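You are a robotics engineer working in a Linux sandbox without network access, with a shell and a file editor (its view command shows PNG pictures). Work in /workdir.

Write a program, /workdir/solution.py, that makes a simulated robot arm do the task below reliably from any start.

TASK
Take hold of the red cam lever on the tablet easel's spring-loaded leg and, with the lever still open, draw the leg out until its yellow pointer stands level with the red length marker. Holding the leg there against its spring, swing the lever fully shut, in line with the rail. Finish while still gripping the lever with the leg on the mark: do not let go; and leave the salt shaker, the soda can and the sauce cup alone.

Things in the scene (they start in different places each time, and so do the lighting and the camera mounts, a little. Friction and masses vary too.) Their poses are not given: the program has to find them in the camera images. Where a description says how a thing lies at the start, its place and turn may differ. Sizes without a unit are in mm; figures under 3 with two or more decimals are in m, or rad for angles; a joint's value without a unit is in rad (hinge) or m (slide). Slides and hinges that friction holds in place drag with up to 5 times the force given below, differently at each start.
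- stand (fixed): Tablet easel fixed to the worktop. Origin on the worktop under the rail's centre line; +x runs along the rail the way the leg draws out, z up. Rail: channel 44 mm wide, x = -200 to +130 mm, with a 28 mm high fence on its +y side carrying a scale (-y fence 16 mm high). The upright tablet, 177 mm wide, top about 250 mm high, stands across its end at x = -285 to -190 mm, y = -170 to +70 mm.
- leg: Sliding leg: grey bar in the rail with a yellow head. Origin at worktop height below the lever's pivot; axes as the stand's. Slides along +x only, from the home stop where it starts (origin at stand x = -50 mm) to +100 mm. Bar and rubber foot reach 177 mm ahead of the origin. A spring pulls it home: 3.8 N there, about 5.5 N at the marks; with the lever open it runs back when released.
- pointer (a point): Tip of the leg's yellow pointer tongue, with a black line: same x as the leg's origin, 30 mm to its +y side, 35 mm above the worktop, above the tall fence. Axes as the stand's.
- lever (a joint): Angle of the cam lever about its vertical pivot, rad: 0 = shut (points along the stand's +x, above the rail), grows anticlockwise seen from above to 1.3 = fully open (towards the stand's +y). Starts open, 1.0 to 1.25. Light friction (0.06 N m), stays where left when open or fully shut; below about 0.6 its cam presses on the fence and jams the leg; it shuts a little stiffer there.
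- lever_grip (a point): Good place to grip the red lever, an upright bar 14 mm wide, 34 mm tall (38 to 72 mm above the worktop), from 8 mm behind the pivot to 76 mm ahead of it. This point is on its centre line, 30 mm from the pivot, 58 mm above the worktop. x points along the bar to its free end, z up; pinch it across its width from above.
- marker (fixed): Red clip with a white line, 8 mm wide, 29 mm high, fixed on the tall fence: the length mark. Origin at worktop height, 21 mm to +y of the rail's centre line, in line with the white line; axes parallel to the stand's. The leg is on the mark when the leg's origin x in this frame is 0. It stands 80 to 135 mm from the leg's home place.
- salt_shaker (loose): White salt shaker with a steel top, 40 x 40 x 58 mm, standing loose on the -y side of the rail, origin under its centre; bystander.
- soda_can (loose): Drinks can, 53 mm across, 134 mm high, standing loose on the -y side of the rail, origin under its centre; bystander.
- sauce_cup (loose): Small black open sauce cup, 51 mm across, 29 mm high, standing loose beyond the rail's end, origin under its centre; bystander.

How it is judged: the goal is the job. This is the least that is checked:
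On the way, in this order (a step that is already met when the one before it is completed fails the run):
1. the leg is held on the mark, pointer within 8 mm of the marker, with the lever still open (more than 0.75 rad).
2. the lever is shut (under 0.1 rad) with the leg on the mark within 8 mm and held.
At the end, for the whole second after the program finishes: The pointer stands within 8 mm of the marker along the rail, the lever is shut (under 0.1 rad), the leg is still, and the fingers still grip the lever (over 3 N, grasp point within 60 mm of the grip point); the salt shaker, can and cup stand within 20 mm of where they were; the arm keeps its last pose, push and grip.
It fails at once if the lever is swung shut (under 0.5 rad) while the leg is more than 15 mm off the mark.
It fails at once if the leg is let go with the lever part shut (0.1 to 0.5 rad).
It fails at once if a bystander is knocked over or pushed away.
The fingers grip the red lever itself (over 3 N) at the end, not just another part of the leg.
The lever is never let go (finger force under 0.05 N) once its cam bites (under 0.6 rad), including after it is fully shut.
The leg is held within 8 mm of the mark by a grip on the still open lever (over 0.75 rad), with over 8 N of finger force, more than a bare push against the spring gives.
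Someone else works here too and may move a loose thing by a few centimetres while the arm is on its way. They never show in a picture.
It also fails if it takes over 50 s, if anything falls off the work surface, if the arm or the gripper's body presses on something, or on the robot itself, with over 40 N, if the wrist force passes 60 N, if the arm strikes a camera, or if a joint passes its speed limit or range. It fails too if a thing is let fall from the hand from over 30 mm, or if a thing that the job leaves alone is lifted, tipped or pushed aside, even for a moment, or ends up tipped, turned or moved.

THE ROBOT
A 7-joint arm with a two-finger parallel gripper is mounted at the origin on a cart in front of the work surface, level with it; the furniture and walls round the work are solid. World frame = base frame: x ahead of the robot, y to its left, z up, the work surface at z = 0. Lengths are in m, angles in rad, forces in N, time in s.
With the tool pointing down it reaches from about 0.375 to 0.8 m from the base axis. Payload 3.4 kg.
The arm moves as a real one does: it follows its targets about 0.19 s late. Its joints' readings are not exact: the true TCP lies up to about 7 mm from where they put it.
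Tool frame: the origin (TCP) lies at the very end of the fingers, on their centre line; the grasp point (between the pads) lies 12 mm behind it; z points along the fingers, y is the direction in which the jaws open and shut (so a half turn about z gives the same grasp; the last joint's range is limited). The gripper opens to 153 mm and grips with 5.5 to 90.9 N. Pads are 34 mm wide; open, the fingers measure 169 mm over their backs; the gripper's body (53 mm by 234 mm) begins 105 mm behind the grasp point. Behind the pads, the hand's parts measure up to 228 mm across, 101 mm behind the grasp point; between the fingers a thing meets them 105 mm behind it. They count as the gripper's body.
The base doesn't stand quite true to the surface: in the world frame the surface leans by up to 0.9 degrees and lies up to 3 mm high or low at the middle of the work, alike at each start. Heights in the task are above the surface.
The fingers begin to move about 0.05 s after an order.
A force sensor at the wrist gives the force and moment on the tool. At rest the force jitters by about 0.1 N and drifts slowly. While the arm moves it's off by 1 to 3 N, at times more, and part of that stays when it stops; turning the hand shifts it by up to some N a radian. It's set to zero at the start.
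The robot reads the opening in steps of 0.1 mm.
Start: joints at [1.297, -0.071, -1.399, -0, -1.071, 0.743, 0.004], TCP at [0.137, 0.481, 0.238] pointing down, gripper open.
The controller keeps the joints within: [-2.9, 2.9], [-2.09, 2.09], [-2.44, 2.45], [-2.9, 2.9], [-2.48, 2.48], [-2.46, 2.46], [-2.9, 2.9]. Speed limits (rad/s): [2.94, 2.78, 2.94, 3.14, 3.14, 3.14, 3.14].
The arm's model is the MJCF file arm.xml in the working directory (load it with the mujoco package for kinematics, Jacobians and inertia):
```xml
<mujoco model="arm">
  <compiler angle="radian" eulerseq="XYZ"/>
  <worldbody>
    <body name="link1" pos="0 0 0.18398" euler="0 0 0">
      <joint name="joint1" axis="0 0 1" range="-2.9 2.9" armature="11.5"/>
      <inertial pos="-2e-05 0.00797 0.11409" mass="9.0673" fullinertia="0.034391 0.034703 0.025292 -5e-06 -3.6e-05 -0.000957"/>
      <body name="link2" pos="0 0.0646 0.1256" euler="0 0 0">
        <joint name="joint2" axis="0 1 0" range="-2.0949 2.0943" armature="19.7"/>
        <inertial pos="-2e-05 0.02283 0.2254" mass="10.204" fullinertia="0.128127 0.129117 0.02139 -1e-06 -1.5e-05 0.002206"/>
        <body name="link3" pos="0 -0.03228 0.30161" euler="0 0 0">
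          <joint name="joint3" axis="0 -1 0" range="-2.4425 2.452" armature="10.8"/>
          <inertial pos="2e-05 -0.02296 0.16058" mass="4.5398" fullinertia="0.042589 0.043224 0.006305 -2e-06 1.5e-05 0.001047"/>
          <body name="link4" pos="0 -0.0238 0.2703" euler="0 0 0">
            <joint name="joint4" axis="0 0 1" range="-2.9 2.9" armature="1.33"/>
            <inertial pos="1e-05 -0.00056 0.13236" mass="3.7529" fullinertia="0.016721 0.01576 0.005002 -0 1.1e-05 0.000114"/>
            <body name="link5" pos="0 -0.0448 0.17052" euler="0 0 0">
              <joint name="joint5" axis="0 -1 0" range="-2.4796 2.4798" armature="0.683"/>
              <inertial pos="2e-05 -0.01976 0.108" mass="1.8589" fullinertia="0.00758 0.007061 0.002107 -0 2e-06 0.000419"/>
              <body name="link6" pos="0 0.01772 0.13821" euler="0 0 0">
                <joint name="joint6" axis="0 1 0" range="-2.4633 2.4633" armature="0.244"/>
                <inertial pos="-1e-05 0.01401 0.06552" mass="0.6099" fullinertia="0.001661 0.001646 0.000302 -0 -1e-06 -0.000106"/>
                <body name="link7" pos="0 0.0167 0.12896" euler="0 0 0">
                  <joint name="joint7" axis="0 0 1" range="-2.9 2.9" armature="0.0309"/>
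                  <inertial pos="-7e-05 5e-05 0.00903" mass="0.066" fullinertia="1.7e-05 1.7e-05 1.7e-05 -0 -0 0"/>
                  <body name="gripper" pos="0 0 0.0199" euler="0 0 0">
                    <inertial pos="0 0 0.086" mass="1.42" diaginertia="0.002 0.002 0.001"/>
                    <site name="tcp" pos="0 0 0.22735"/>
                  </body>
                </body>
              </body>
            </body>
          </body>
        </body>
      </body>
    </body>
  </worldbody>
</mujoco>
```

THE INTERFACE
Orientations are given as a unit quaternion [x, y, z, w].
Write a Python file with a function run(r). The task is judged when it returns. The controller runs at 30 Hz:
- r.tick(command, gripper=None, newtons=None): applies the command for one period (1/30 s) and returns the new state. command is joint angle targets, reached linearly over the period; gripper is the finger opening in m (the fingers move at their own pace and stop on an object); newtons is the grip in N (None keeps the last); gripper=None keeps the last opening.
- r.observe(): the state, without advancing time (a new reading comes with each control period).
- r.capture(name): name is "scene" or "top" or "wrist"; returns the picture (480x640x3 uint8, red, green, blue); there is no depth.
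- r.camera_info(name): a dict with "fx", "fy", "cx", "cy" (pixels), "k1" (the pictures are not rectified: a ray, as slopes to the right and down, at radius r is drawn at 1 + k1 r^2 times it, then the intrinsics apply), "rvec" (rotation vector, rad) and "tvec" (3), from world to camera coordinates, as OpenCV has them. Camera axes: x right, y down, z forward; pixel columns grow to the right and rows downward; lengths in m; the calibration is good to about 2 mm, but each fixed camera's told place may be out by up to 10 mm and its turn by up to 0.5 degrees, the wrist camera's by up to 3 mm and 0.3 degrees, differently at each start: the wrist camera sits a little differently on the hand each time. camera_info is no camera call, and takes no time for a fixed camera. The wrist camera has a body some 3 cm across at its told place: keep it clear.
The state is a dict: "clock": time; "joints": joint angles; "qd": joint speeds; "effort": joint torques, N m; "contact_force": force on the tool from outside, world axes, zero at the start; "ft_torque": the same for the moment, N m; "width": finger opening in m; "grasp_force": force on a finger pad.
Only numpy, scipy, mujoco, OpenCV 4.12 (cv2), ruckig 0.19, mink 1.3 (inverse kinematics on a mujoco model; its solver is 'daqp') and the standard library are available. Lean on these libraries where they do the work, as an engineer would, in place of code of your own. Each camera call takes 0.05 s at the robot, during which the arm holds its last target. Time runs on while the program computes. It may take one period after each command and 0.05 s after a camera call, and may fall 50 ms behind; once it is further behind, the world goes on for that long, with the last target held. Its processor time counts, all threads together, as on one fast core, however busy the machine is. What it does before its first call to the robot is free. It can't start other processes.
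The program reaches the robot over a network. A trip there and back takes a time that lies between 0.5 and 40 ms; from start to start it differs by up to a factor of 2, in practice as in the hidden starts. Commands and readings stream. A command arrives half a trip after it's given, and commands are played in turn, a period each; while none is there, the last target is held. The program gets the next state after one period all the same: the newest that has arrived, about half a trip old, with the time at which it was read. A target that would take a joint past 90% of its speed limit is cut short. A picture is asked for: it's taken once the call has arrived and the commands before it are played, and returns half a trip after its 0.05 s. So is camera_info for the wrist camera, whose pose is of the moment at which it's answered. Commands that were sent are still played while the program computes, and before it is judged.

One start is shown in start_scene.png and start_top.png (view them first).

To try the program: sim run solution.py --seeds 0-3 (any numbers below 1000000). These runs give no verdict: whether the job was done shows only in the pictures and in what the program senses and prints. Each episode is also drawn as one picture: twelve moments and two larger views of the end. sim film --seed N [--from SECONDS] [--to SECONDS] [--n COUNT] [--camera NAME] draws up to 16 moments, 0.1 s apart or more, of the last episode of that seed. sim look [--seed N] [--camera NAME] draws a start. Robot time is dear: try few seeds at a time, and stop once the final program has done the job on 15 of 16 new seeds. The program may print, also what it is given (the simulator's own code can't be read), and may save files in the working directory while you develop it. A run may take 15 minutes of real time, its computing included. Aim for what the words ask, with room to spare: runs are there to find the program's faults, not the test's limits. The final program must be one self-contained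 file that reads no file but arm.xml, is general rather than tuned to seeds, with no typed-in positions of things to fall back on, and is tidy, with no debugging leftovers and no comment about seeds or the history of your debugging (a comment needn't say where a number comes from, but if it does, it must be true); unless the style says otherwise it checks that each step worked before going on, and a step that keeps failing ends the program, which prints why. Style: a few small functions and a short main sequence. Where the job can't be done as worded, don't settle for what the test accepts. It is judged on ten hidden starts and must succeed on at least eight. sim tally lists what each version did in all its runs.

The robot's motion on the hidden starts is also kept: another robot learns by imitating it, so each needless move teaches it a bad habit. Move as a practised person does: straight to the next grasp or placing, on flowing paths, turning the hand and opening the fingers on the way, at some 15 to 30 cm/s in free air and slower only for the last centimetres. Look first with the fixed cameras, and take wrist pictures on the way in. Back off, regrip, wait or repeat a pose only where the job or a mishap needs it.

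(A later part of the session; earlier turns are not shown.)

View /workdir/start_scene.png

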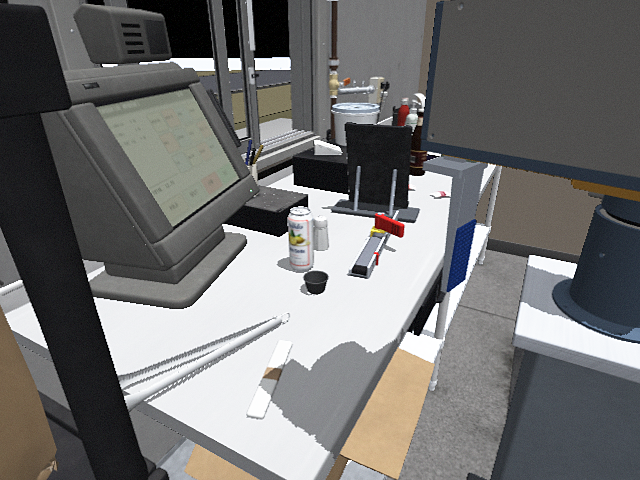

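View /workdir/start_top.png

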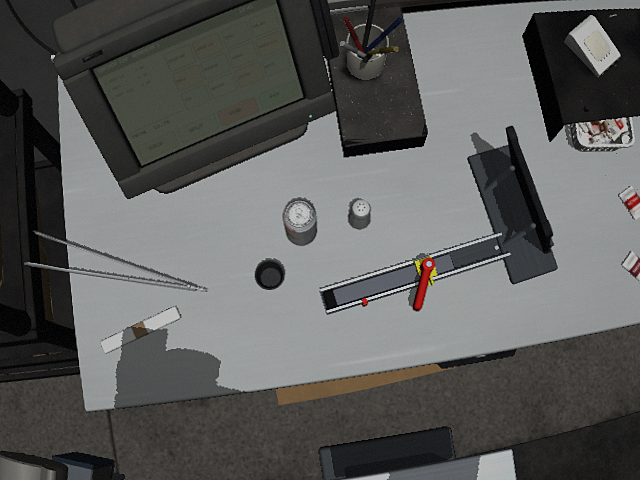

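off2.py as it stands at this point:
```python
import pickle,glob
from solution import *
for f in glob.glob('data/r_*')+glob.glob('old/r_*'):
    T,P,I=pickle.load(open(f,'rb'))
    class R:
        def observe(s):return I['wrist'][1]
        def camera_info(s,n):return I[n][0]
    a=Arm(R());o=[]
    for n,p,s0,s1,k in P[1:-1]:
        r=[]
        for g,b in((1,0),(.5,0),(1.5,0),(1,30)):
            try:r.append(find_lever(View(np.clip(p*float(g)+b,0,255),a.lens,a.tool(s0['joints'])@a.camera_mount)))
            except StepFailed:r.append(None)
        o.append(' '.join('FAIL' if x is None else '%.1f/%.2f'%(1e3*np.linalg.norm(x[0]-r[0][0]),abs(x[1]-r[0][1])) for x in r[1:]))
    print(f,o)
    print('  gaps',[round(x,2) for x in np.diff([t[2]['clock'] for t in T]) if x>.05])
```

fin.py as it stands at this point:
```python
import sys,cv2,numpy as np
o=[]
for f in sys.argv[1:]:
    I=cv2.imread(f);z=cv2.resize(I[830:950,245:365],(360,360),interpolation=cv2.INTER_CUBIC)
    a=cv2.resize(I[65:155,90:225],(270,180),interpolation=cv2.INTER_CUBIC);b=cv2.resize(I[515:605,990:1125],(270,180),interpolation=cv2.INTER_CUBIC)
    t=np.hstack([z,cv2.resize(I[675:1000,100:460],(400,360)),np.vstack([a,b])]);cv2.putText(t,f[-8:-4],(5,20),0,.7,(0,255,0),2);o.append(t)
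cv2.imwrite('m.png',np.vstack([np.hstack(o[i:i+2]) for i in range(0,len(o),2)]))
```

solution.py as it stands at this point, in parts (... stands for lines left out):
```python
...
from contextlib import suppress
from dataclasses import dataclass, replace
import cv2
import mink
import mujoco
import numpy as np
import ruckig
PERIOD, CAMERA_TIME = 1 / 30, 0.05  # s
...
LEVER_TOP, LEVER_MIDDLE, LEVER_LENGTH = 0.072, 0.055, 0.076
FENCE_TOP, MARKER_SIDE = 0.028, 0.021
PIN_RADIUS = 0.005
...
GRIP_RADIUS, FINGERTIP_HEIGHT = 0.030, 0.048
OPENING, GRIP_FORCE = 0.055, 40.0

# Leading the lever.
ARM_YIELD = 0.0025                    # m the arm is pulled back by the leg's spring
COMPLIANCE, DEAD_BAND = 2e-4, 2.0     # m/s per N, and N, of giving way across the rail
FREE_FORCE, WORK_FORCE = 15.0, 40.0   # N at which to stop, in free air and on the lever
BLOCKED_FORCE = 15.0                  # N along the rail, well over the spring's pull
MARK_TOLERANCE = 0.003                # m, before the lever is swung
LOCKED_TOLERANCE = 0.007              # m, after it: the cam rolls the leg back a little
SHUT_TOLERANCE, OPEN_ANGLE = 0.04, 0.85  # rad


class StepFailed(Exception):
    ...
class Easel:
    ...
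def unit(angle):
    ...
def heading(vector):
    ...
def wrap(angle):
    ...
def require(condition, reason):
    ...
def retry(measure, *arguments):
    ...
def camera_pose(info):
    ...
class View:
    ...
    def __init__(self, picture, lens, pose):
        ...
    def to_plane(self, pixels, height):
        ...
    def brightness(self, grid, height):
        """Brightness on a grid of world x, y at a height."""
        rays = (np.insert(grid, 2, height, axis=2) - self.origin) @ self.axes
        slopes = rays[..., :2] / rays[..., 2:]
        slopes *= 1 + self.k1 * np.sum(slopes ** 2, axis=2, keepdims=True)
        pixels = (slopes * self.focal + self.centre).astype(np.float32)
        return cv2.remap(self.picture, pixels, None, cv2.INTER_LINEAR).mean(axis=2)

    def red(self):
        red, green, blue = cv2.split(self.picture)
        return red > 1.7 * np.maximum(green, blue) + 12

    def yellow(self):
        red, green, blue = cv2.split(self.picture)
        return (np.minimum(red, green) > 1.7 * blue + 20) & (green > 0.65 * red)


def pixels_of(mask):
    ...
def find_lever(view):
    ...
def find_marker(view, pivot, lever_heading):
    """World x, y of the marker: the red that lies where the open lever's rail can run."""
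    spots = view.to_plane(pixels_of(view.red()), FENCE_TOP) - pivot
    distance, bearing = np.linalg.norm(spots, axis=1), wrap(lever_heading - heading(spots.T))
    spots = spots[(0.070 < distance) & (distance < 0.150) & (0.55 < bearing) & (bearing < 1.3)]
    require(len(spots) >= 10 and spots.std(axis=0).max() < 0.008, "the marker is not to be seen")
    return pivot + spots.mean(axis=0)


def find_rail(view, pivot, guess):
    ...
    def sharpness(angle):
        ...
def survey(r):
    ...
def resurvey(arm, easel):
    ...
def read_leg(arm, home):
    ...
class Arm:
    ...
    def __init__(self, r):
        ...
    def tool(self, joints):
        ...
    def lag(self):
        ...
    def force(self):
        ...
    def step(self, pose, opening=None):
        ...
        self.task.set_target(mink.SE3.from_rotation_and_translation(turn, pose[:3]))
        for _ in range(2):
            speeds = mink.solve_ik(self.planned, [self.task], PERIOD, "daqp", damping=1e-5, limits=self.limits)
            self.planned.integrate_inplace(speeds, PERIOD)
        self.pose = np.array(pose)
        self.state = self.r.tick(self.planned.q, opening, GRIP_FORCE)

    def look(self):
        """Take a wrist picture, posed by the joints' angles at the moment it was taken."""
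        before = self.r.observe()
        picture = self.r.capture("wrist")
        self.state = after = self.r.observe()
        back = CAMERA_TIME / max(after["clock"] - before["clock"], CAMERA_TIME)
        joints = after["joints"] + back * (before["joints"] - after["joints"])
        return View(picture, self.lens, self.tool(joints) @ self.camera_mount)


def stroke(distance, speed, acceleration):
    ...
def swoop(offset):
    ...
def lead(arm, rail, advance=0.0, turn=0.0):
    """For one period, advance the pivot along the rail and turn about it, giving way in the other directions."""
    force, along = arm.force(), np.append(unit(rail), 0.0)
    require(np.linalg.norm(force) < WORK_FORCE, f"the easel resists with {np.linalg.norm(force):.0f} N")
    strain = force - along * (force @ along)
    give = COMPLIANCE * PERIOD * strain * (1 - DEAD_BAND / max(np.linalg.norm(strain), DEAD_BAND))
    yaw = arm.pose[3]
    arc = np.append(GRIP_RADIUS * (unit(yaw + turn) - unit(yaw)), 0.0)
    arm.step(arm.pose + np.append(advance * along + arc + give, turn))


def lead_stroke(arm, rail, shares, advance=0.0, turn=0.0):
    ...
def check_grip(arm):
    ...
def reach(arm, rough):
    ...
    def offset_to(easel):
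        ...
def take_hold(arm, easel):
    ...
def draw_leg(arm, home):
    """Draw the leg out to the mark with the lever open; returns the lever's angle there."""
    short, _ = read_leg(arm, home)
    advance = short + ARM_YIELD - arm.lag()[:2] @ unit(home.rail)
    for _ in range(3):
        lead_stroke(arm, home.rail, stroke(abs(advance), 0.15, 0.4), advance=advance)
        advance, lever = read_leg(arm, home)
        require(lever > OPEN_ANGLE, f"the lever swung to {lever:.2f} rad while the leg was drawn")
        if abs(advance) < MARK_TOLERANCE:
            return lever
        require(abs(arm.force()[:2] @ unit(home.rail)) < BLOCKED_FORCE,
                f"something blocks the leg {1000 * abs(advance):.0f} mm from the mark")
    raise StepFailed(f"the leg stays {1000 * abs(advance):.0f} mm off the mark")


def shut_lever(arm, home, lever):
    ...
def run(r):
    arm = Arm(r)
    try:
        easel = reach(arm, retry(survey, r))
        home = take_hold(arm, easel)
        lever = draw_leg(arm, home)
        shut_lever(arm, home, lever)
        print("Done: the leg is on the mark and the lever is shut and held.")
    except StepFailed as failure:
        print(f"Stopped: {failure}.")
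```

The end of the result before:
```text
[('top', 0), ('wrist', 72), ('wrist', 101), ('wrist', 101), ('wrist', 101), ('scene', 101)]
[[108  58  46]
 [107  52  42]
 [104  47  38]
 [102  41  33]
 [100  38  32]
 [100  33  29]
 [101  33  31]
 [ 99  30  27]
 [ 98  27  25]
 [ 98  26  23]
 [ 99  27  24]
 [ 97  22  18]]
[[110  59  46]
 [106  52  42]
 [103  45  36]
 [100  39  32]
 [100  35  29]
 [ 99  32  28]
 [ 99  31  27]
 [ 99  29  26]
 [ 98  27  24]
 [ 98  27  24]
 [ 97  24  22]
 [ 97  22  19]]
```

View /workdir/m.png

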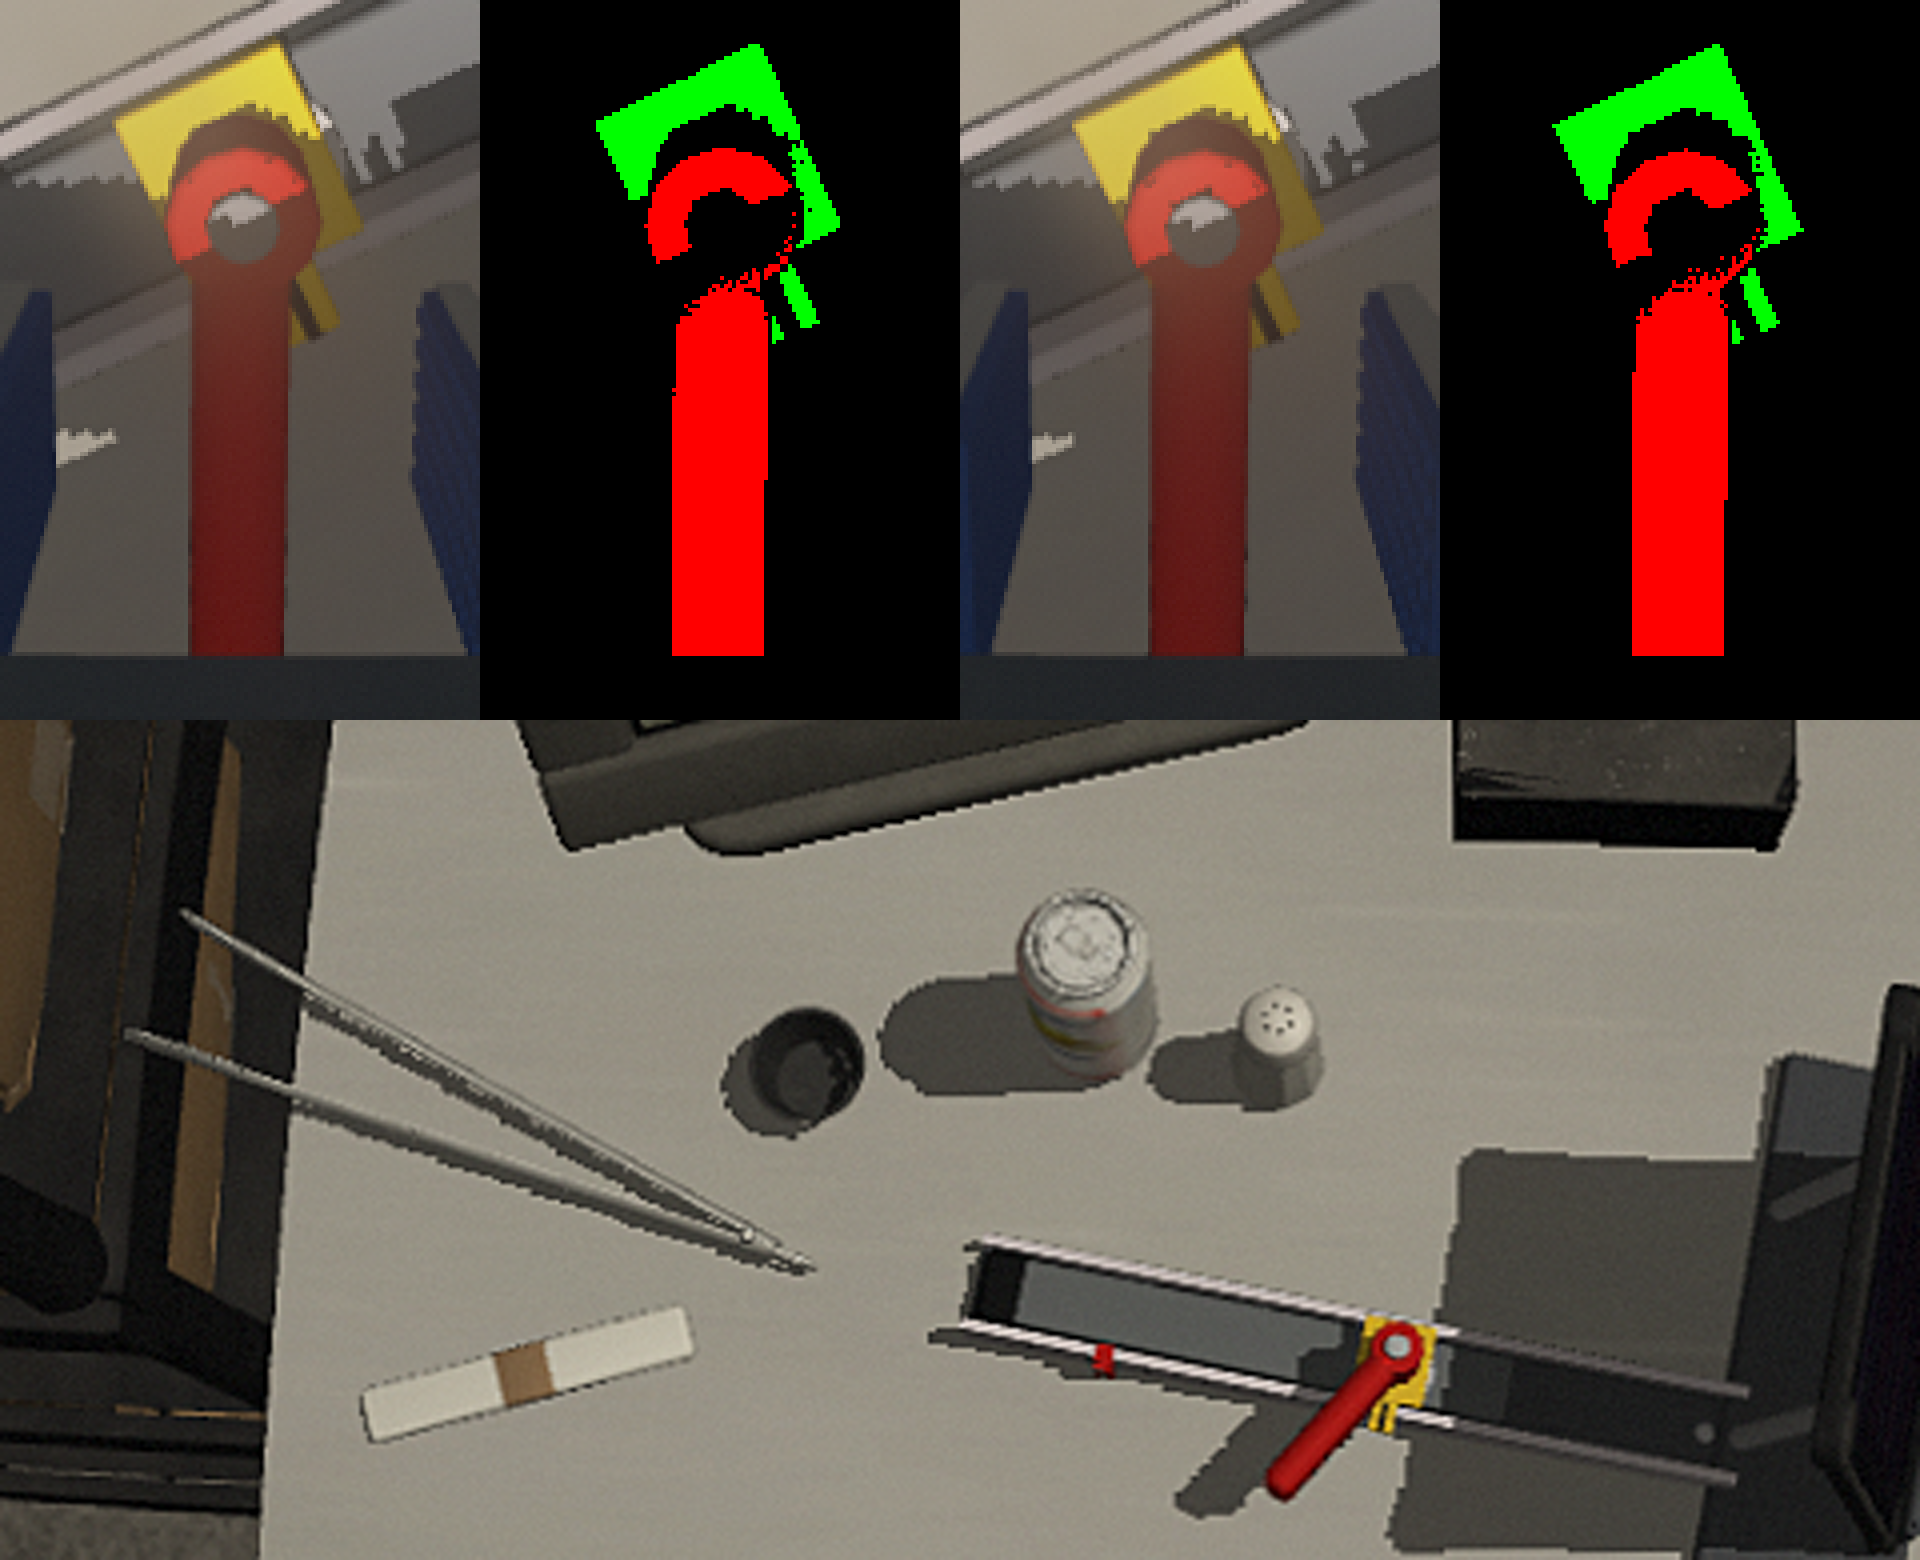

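```bash
cd /workdir; python - <<'E'
s=open('solution.py').read()
s=s.replace('''        require(abs(arm.force()[:2] @ unit(home.rail)) < BLOCKED_FORCE,
                f"something blocks the leg {1000 * abs(advance):.0f} mm from the mark")
''','').replace("BLOCKED_FORCE = 15.0","BLOCKED_FORCE = 20.0")
s=s.replace('''    strain = force''','''    require(advance <= 0 or -force @ along < BLOCKED_FORCE, "something blocks the leg before the mark")
    strain = force''')
s=s.replace('''    def look(self):''','''    def halt(self):
        """Stop where the arm is, instead of running on to the target that it lags behind."""
        self.r.tick(self.r.observe()["joints"])

    def look(self):''')
s=s.replace('''        print(f"Stopped''','''        arm.halt()
        print(f"Stopped''')
s=s.replace('''    def red(self):
''','''    def red(self):
        """Mask of red, told by hue so that it holds in shade and through a smudge on the lens."""
''')
s=s.replace("return red > 1.7 * np.maximum(green, blue) + 12","return red - green - 0.7 * np.abs(green - blue) > 0.09 * red + 7")
s=s.replace("return (np.minimum(red, green) > 1.7 * blue + 20) & (green > 0.65 * red)","return green - blue - 0.7 * np.abs(red - green) > 0.09 * green + 7")
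open('solution.py','w').write(s)
E
cat > off2.py <<'E'
import pickle,glob
from solution import *
rng=np.random.default_rng(0);Y,X=np.mgrid[:480,:640]
def haze(p,c,al):
    w=(al*np.exp(-((X-c[0])**2+(Y-c[1])**2)/2/45**2))[...,None]
    col=np.percentile(p.reshape(-1,3),80,axis=0)
    return np.clip(p*(1-w)+w*col+rng.normal(0,1,p.shape),0,255)
res={};pics=[]
def note(k,x):res.setdefault(k,[]).append(x)
def px(v,pv):
    r=(np.append(pv,.072)-v.origin)@v.axes;return r[:2]/r[2]*v.focal+v.centre
tops=[]
for f in glob.glob('data/r_*')+glob.glob('old/r_*'):
    T,P,I=pickle.load(open(f,'rb'));tops.append((P[0][1],I['top'][0]))
    class R:
        def observe(s):return I['wrist'][1]
        def camera_info(s,n):return I[n][0]
    a=Arm(R());o=[]
    for j,(n,p,s0,s1,k) in enumerate(P[1:-1]):
        t=a.tool(s0['joints']);pose=t@a.camera_mount;v=View(p,a.lens,pose);b=find_lever(v)
        o.append(round(wrap(b[1]-heading(t.rotation().as_matrix()[:,0])),3))
        if j==1 and len(pics)<3:pics.append(np.vstack([p[...,::-1],np.dstack([v.red()*0,v.yellow()*255,v.red()*255]).astype(np.uint8)]))
        for al in(.4,.6,.75):
          for _ in range(3):
            try:x=find_lever(View(haze(p,px(v,b[0])+rng.normal(0,20,2),al),a.lens,pose));note(('wrist',al),(1e3*np.linalg.norm(x[0]-b[0]),abs(wrap(x[1]-b[1]))))
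            except StepFailed:note(('wrist',al),(np.nan,np.nan))
    print(f,np.array(o))
tops+=[(cv2.imread(f)[...,::-1],tops[0][1]) for f in open('looks.txt').read().split()]
for p,c in tops:
    def sv(p):
        class R:
            def camera_info(s,n):return c
            def capture(s,n):return p
        return survey(R())
    e=sv(p);v=View(p,c,camera_pose(c));print('%.1f/%.2f'%(e.travel*1e3,e.lever),end=' ')
    for al in(.4,.6,.75,'dark','bright'):
        q=p*.5 if al=='dark' else np.clip(p*1.6,0,255) if al=='bright' else haze(p,px(v,e.pivot)+rng.normal(0,20,2)-[25,0],al)
        try:x=sv(q);note(('top',al),(1e3*abs(x.travel-e.travel),abs(x.lever-e.lever)))
        except StepFailed as z:note(('top',al),(np.nan,np.nan))
print()
for k,v in res.items():v=np.array(v);print(k,len(v),'fail',np.isnan(v[:,0]).sum(),np.nanmax(v,0).round(3))
cv2.imwrite('m.png',np.hstack(pics))
E
python off2.py
```

View /workdir/m.png

```text
data/r_71811.pkl [-0.205 -0.013 -0.013 -0.01 ]
old/r_98891.pkl [-0.229 -0.008 -0.003 -0.004 -0.005]
old/r_67799.pkl [-0.352  0.008  0.003  0.001]
old/r_13447.pkl [-0.219  0.     0.006  0.006  0.002]
old/r_83590.pkl [-0.268 -0.001  0.003 -0.001  0.001]
old/r_14654.pkl [-0.225 -0.002 -0.    -0.     0.001]
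old/r_24804.pkl [-0.469  0.011  0.008  0.008]
old/r_64019.pkl [-0.312  0.018  0.002  0.     0.001 -0.   ]
117.0/1.12 82.8/1.14 97.8/1.18 86.1/0.99 113.7/1.09 113.1/1.18 125.7/1.01 85.9/1.01 133.8/1.25 95.6/1.12 117.9/1.22 127.1/1.04 101.7/1.14 101.4/1.19 135.1/1.02 107.2/1.07 94.9/1.02 114.7/1.14 94.2/1.20 125.4/1.20 84.4/1.03 105.5/1.21 114.8/1.12 81.6/1.05 110.3/1.19 107.3/1.22 108.6/1.25 121.4/1.13 112.5/1.03 112.3/1.17 127.4/1.16 91.5/1.06 116.4/1.23 85.4/1.06 89.4/1.08 99.1/1.01 85.9/1.25 124.6/1.09 122.3/1.02 84.1/1.07 126.7/1.19 112.9/1.22 97.6/1.05 92.8/1.11 125.3/1.24 107.5/1.19 128.2/1.11 131.8/1.01 
('wrist', 0.4) 114 fail 0 [0.265 0.018]
('wrist', 0.6) 114 fail 8 [0.27  0.024]
('wrist', 0.75) 114 fail 27 [2.052 0.071]
('top', 0.4) 48 fail 0 [0.575 0.011]
('top', 0.6) 48 fail 0 [0.681 0.017]
('top', 0.75) 48 fail 0 [0.902 0.014]
('top', 'dark') 48 fail 0 [0.412 0.01 ]
('top', 'bright') 48 fail 0 [0.559 0.007]
```

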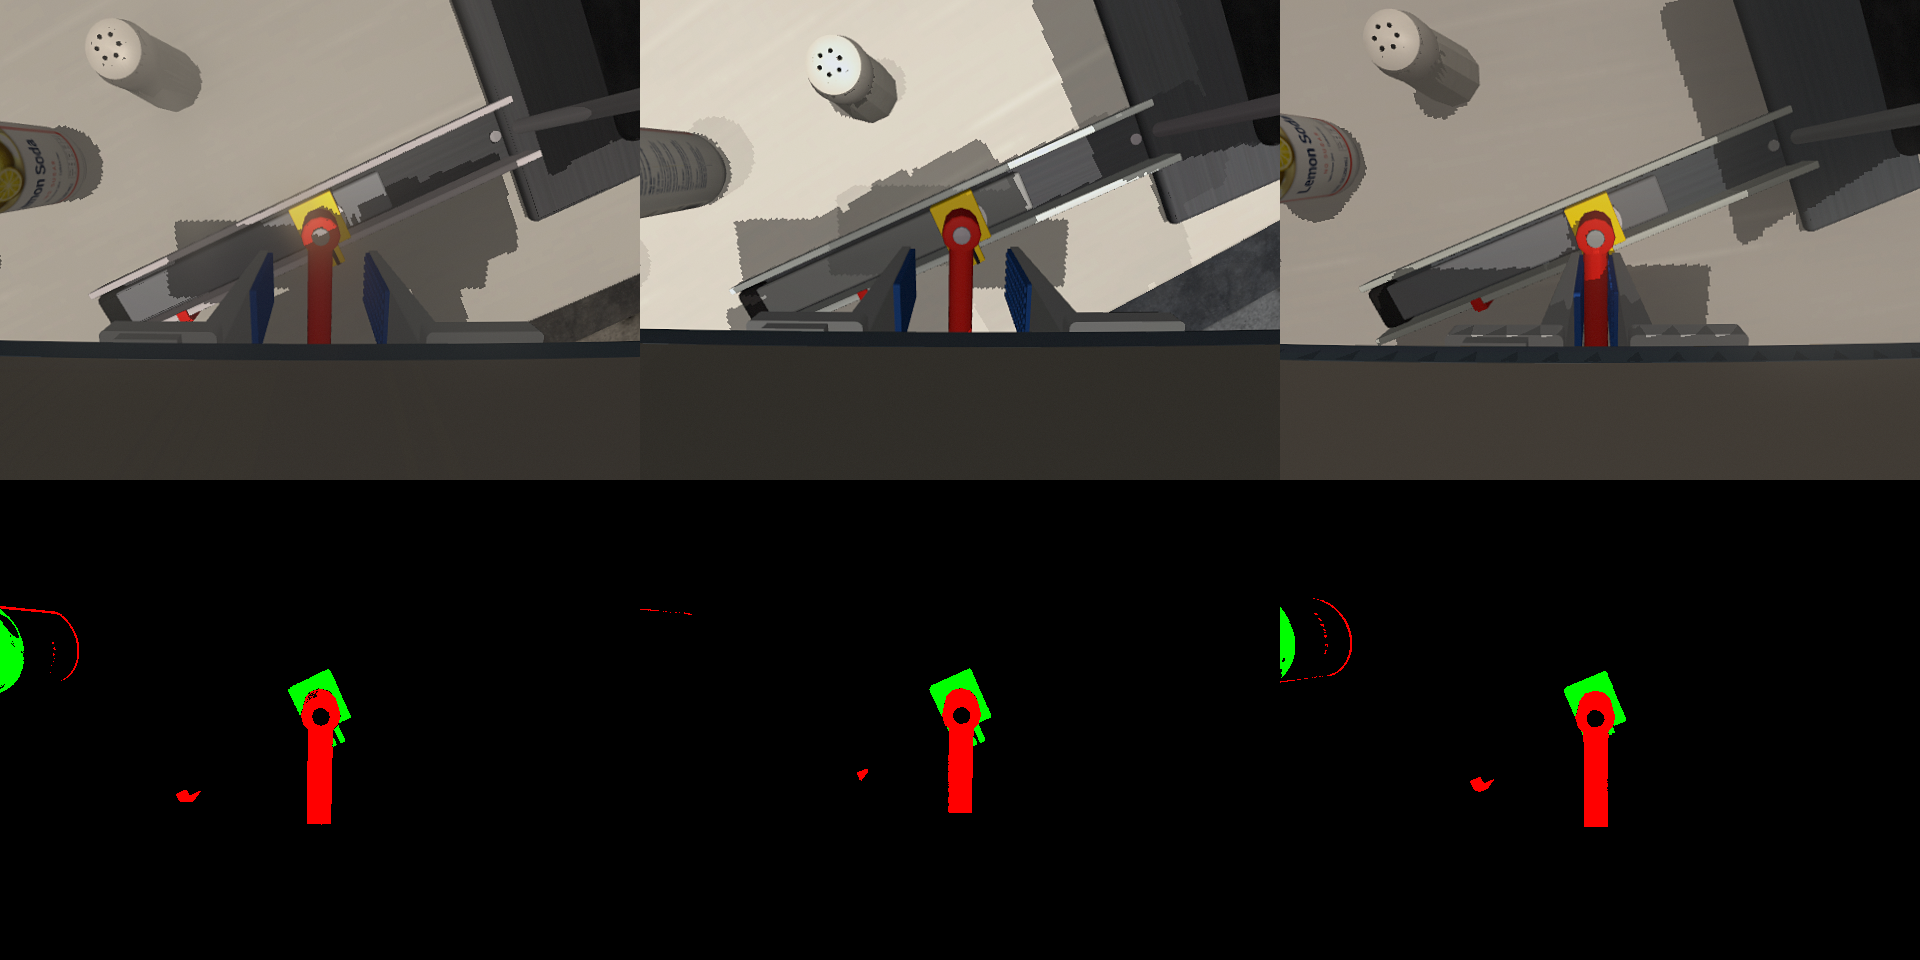

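```bash
cd /workdir; python - <<'E'
s=open('solution.py').read()
s=s.replace('''    spots = view.to_plane(pixels_of(view.red()), FENCE_TOP) - pivot
''','''    solid = cv2.medianBlur(view.red().astype(np.uint8), 3)
    spots = view.to_plane(pixels_of(solid), FENCE_TOP) - pivot
''')
open('solution.py','w').write(s)
E
cat > off3.py <<'E'
import pickle,glob
from solution import *
T,P,I=pickle.load(open('data/r_71811.pkl','rb'));c=I['top'][0]
class R:
    def observe(s):return I['wrist'][1]
    def camera_info(s,n):return I[n][0]
a=Arm(R());pose=a.tool(P[4][2]['joints'])@a.camera_mount
tops=[cv2.imread(f)[...,::-1] for f in open('looks.txt').read().split()+['pics/look_49.png']]+[pickle.load(open(f,'rb'))[1][0][1] for f in glob.glob('*/r_*.pkl')]
wr=[cv2.resize(cv2.imread(f)[675:1125,:600,::-1],(640,480)) for f in glob.glob('pics/film_*_????.png')]
for tint in((1,1,1),(1.03,1,1),(1.06,1,1),(1.1,1,.9),(.92,1,1.08)):
    F=0;E=0;W=0
    for p in tops:
        R.capture=lambda s,n:p;e=survey(R());R.capture=lambda s,n:np.clip(p*tint,0,255)
        try:E=max(E,abs(survey(R()).travel-e.travel))
        except StepFailed:F+=1
    for p in wr:
        try:find_lever(View(np.clip(p*tint,0,255),a.lens,pose))
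        except StepFailed:W+=1
    print(tint,'top fails',F,'/',len(tops),'err %.1f'%(E*1e3),'wrist fails',W,'/',len(wr))
E
python off3.py
```

```text
(1, 1, 1) top fails 0 / 49 err 0.0 wrist fails 0 / 27
(1.03, 1, 1) top fails 0 / 49 err 0.4 wrist fails 0 / 27
(1.06, 1, 1) top fails 0 / 49 err 0.5 wrist fails 0 / 27
(1.1, 1, 0.9) top fails 0 / 49 err 0.5 wrist fails 0 / 27
(0.92, 1, 1.08) top fails 0 / 49 err 0.7 wrist fails 0 / 27
```

```bash
cd /workdir; for s in 2000 2002; do sim run solution.py --seeds $s | grep -v -e drawn -e printed; done
```

```text
seed 2000: ran (8.82 s)
  peaks (forces smoothed over 0.04 s; joint_speed as a share of its limit): {'wrist_N': 15.78, 'joint_speed': 0.35}
    Done: the leg is on the mark and the lever is shut and held.
1 run
seed 2002: ran (5.79 s)
  peaks (forces smoothed over 0.04 s; joint_speed as a share of its limit): {'wrist_N': 52.44, 'joint_speed': 0.23}
    Stopped: the easel resists with 45 N.
1 run
```

```bash
cd /workdir; python - <<'E'
L=open('solution.py').read().replace("stroke(abs(advance), 0.15, 0.4)","stroke(abs(advance), 0.12, 0.4)").split('\n')
i=[k for k,l in enumerate(L) if 'the easel resists' in l][0];L[i],L[i+1]=L[i+1],L[i]
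open('solution.py','w').write('\n'.join(L));print('\n'.join(L[i-3:i+4]))
E
sim run solution.py --seeds 3000-3007 | grep -v -e drawn -e printed; python fin.py pics/film_*_300[0-7].png
```

View /workdir/m.png

```text
def lead(arm, rail, advance=0.0, turn=0.0):
    """For one period, advance the pivot along the rail and turn about it, giving way in the other directions."""
    force, along = arm.force(), np.append(unit(rail), 0.0)
    require(advance <= 0 or -force @ along < BLOCKED_FORCE, "something blocks the leg before the mark")
    require(np.linalg.norm(force) < WORK_FORCE, f"the easel resists with {np.linalg.norm(force):.0f} N")
    strain = force - along * (force @ along)
    give = COMPLIANCE * PERIOD * strain * (1 - DEAD_BAND / max(np.linalg.norm(strain), DEAD_BAND))
seed 3000: ran (8.51 s)
  peaks (forces smoothed over 0.04 s; joint_speed as a share of its limit): {'wrist_N': 15.29, 'joint_speed': 0.34}
    Done: the leg is on the mark and the lever is shut and held.
seed 3001: ran (8.67 s)
  peaks (forces smoothed over 0.04 s; joint_speed as a share of its limit): {'wrist_N': 15.54, 'joint_speed': 0.35}
    Done: the leg is on the mark and the lever is shut and held.
seed 3002: ran (8.47 s)
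  peaks (forces smoothed over 0.04 s; joint_speed as a share of its limit): {'wrist_N': 15.38, 'joint_speed': 0.34}
    Done: the leg is on the mark and the lever is shut and held.
seed 3003: ran (8.7 s)
  peaks (forces smoothed over 0.04 s; joint_speed as a share of its limit): {'wrist_N': 19.64, 'joint_speed': 0.35}
    Done: the leg is on the mark and the lever is shut and held.
seed 3004: ran (8.71 s)
  peaks (forces smoothed over 0.04 s; joint_speed as a share of its limit): {'wrist_N': 15.06, 'joint_speed': 0.35}
    Done: the leg is on the mark and the lever is shut and held.
seed 3005: ran (9.11 s)
  peaks (forces smoothed over 0.04 s; joint_speed as a share of its limit): {'wrist_N': 15.91, 'joint_speed': 0.35}
    Done: the leg is on the mark and the lever is shut and held.
seed 3006: ran (8.63 s)
  peaks (forces smoothed over 0.04 s; joint_speed as a share of its limit): {'wrist_N': 18.97, 'joint_speed': 0.34}
    Done: the leg is on the mark and the lever is shut and held.
seed 3007: ran (8.75 s)
  peaks (forces smoothed over 0.04 s; joint_speed as a share of its limit): {'wrist_N': 17.56, 'joint_speed': 0.35}
    Done: the leg is on the mark and the lever is shut and held.
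8 run
```

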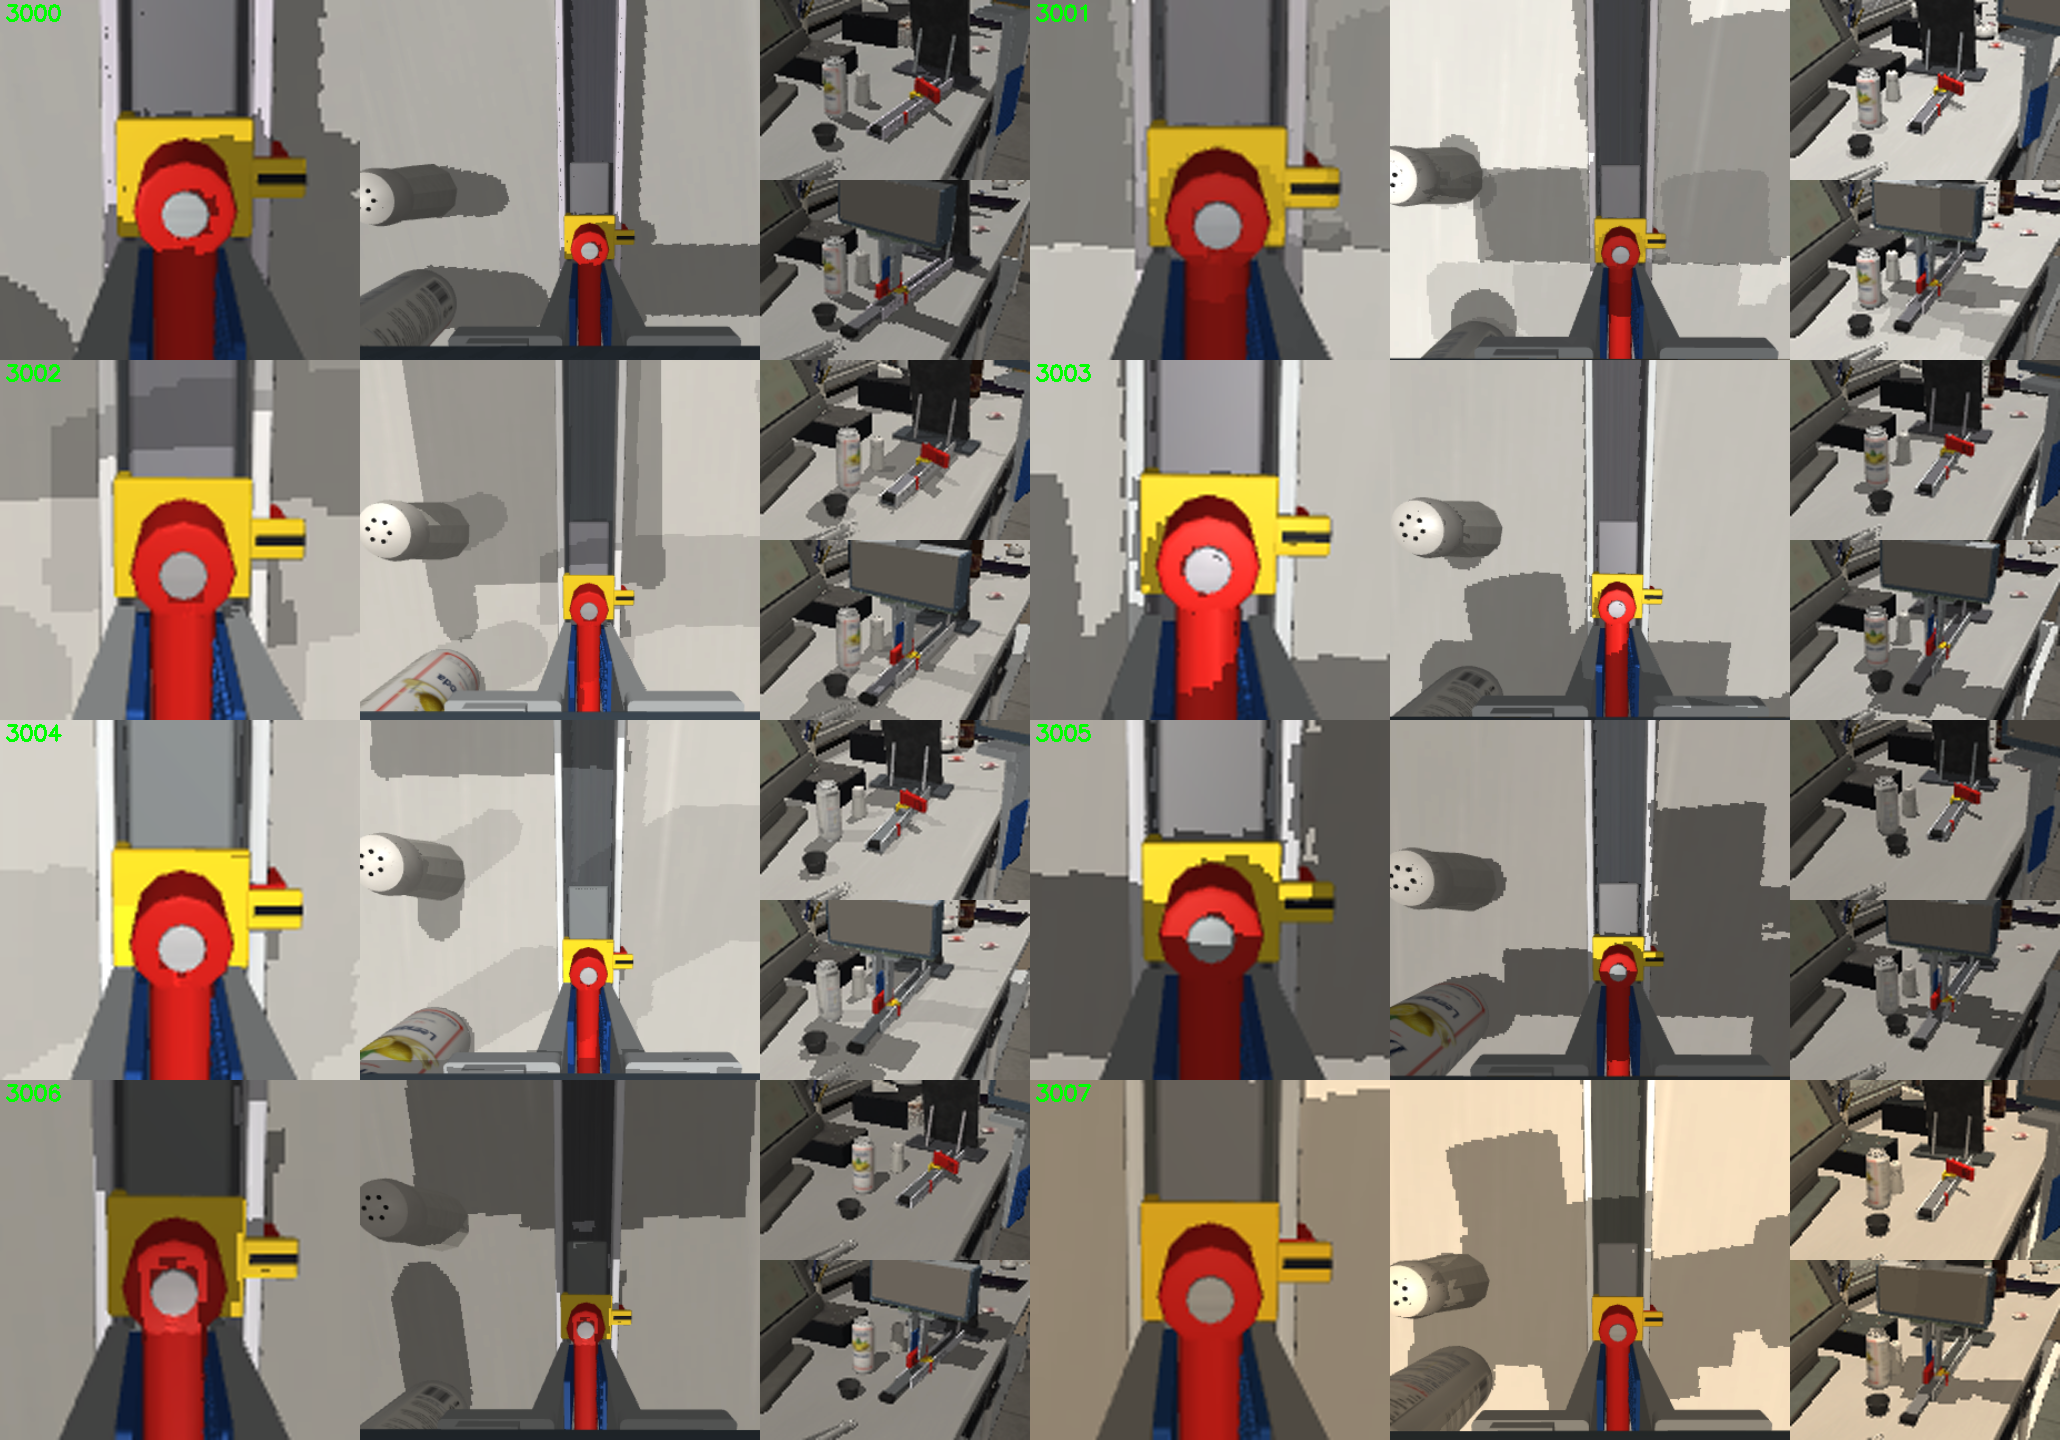

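```bash
cd /workdir; sim run solution.py --seeds 3008-3015 | grep -v -e drawn -e printed; python fin.py pics/film_*_300[89].png pics/film_*_301[0-5].png; sim tally
```

View /workdir/m.png

```text
seed 3008: ran (8.69 s)
  peaks (forces smoothed over 0.04 s; joint_speed as a share of its limit): {'wrist_N': 14.24, 'joint_speed': 0.35}
    Done: the leg is on the mark and the lever is shut and held.
seed 3009: ran (8.72 s)
  peaks (forces smoothed over 0.04 s; joint_speed as a share of its limit): {'wrist_N': 18.89, 'joint_speed': 0.34}
    Done: the leg is on the mark and the lever is shut and held.
seed 3010: ran (8.84 s)
  peaks (forces smoothed over 0.04 s; joint_speed as a share of its limit): {'wrist_N': 19.55, 'joint_speed': 0.34}
    Done: the leg is on the mark and the lever is shut and held.
seed 3011: ran (9.07 s)
  peaks (forces smoothed over 0.04 s; joint_speed as a share of its limit): {'wrist_N': 14.94, 'joint_speed': 0.35}
    Done: the leg is on the mark and the lever is shut and held.
seed 3012: ran (8.97 s)
  peaks (forces smoothed over 0.04 s; joint_speed as a share of its limit): {'wrist_N': 18.61, 'joint_speed': 0.35}
    Done: the leg is on the mark and the lever is shut and held.
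seed 3013: ran (9.12 s)
  peaks (forces smoothed over 0.04 s; joint_speed as a share of its limit): {'wrist_N': 16.76, 'joint_speed': 0.35}
    Done: the leg is on the mark and the lever is shut and held.
seed 3014: ran (8.71 s)
  peaks (forces smoothed over 0.04 s; joint_speed as a share of its limit): {'wrist_N': 18.06, 'joint_speed': 0.35}
    Done: the leg is on the mark and the lever is shut and held.
seed 3015: ran (8.92 s)
  peaks (forces smoothed over 0.04 s; joint_speed as a share of its limit): {'wrist_N': 15.04, 'joint_speed': 0.34}
    Done: the leg is on the mark and the lever is shut and held.
8 run
version 1, probe.py: 4 runs, on seeds 0-3; peak wrist force 0 N, highest fall 0 mm, largest shift of a thing to be left alone 0 mm
version 2, dev.py: 2 runs, on seeds 0-1; peak wrist force 21 N, highest fall 0 mm, largest shift of a thing to be left alone 0 mm
version 3, dev.py: 5 runs, on seeds 2-5,1011; peak wrist force 42 N, highest fall 0 mm, largest shift of a thing to be left alone 0 mm
version 4, solution.py: 16 runs, on seeds 1000-1015; peak wrist force 42 N, highest fall 0 mm, largest shift of a thing to be left alone 0 mm
version 5, solution.py: 9 runs, on seeds 1011,2000-2007; peak wrist force 60 N, highest fall 0 mm, largest shift of a thing to be left alone 0 mm
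version 6, dev.py: 1 runs, on seeds 2000; peak wrist force 8 N, highest fall 0 mm, largest shift of a thing to be left alone 0 mm
version 7, solution.py: 2 runs, on seeds 2000,2002; peak wrist force 52 N, highest fall 0 mm, largest shift of a thing to be left alone 0 mm
version 8, solution.py as it stands: 16 runs, on seeds 3000-3015; peak wrist force 20 N, highest fall 0 mm, largest shift of a thing to be left alone 0 mm
```

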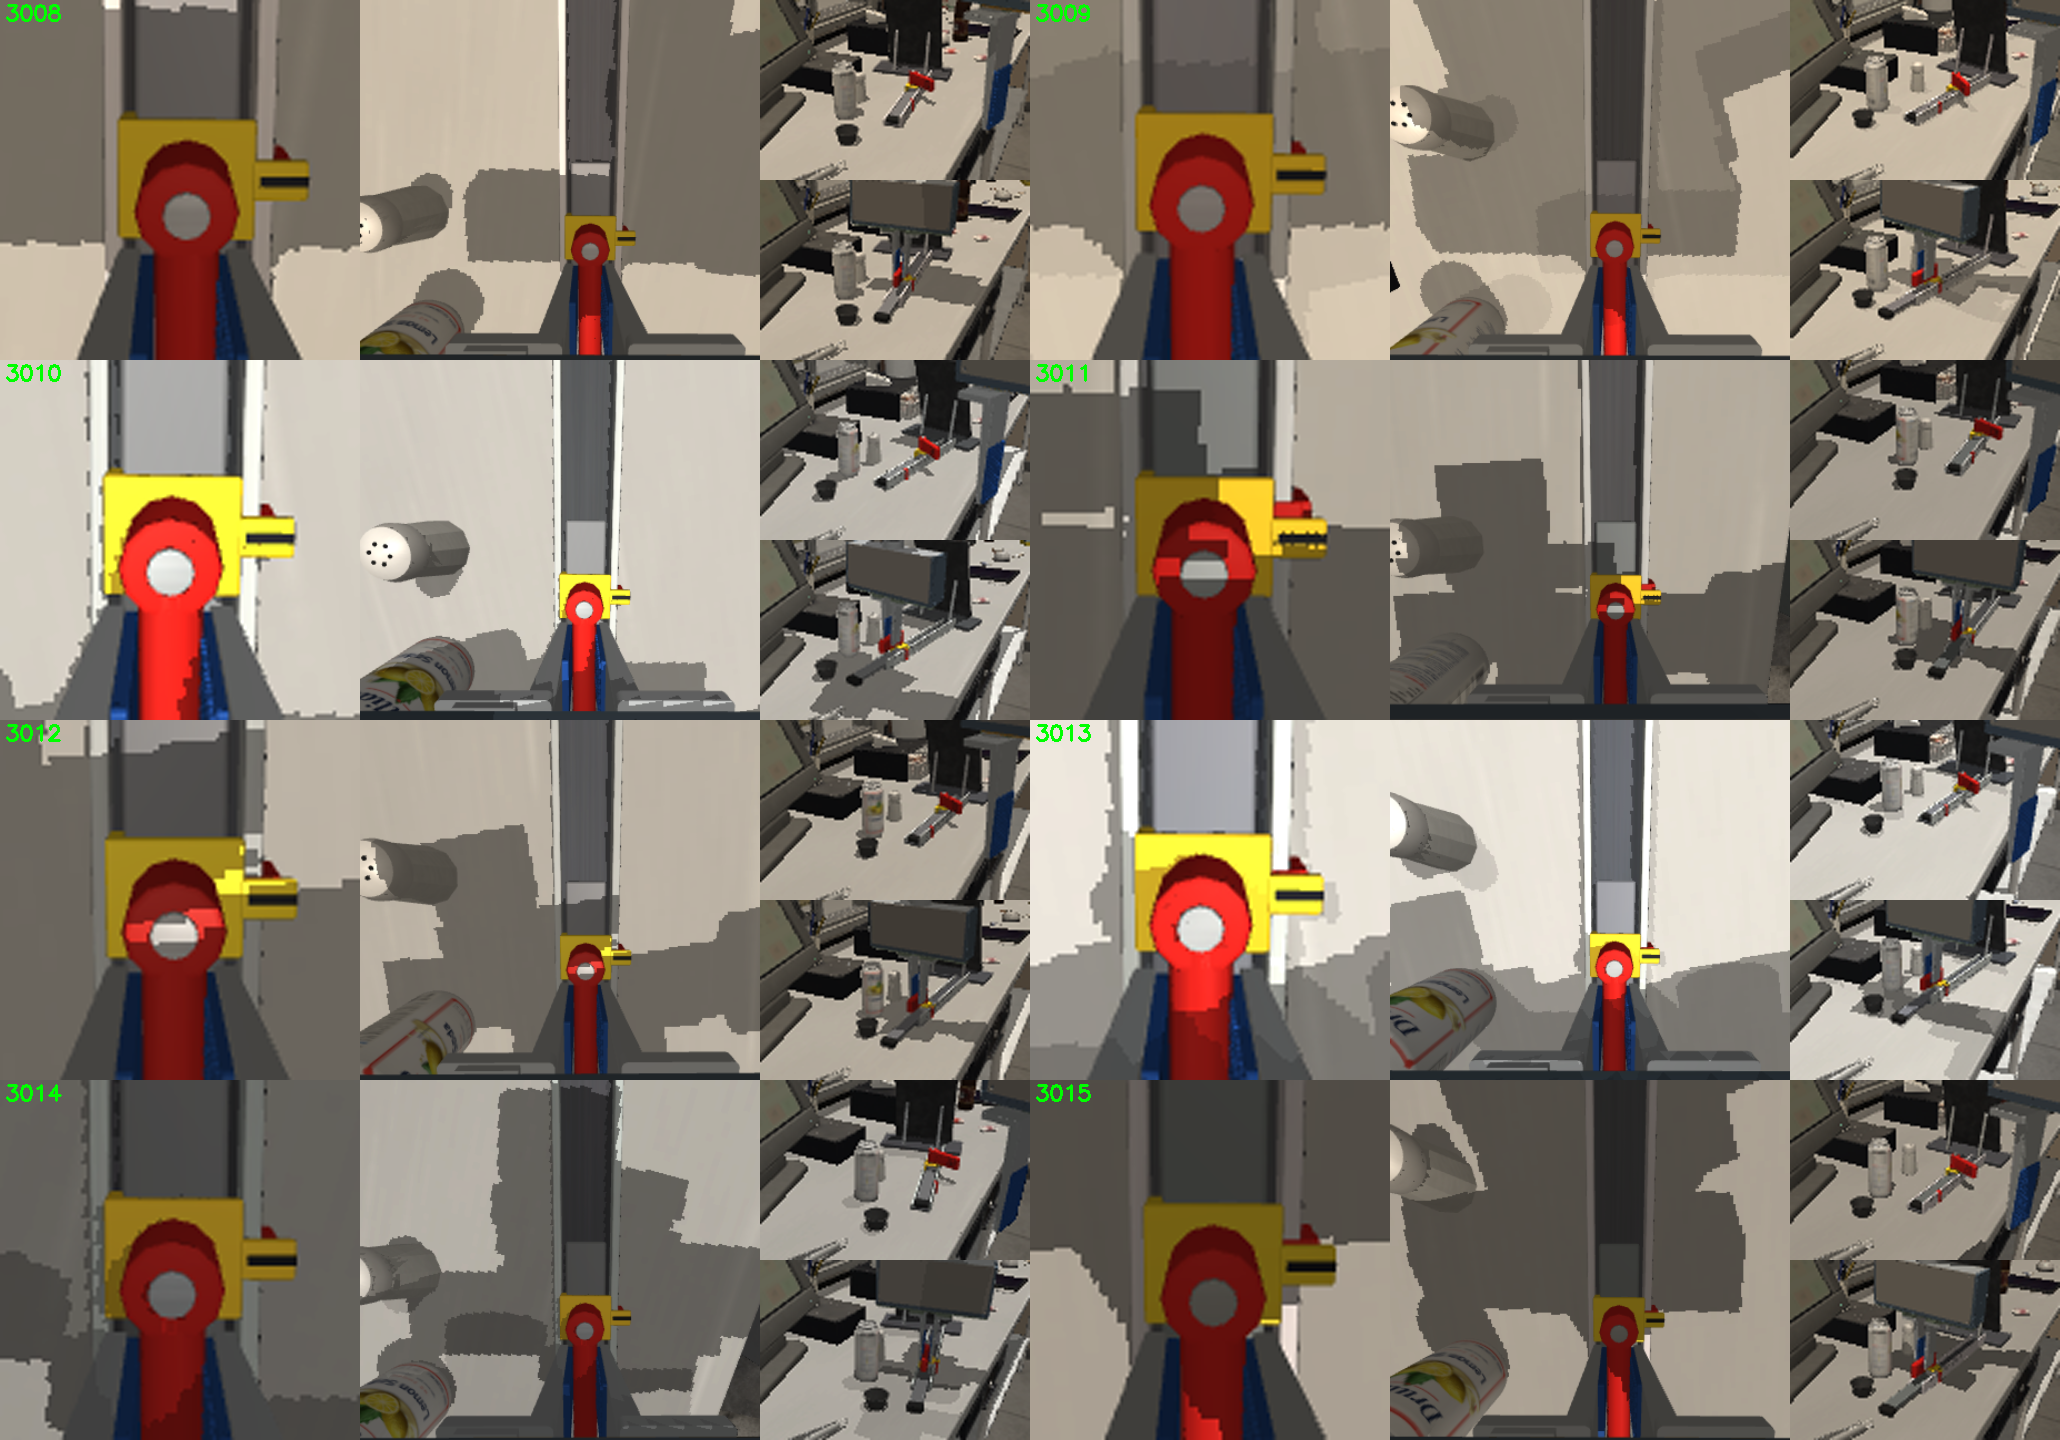

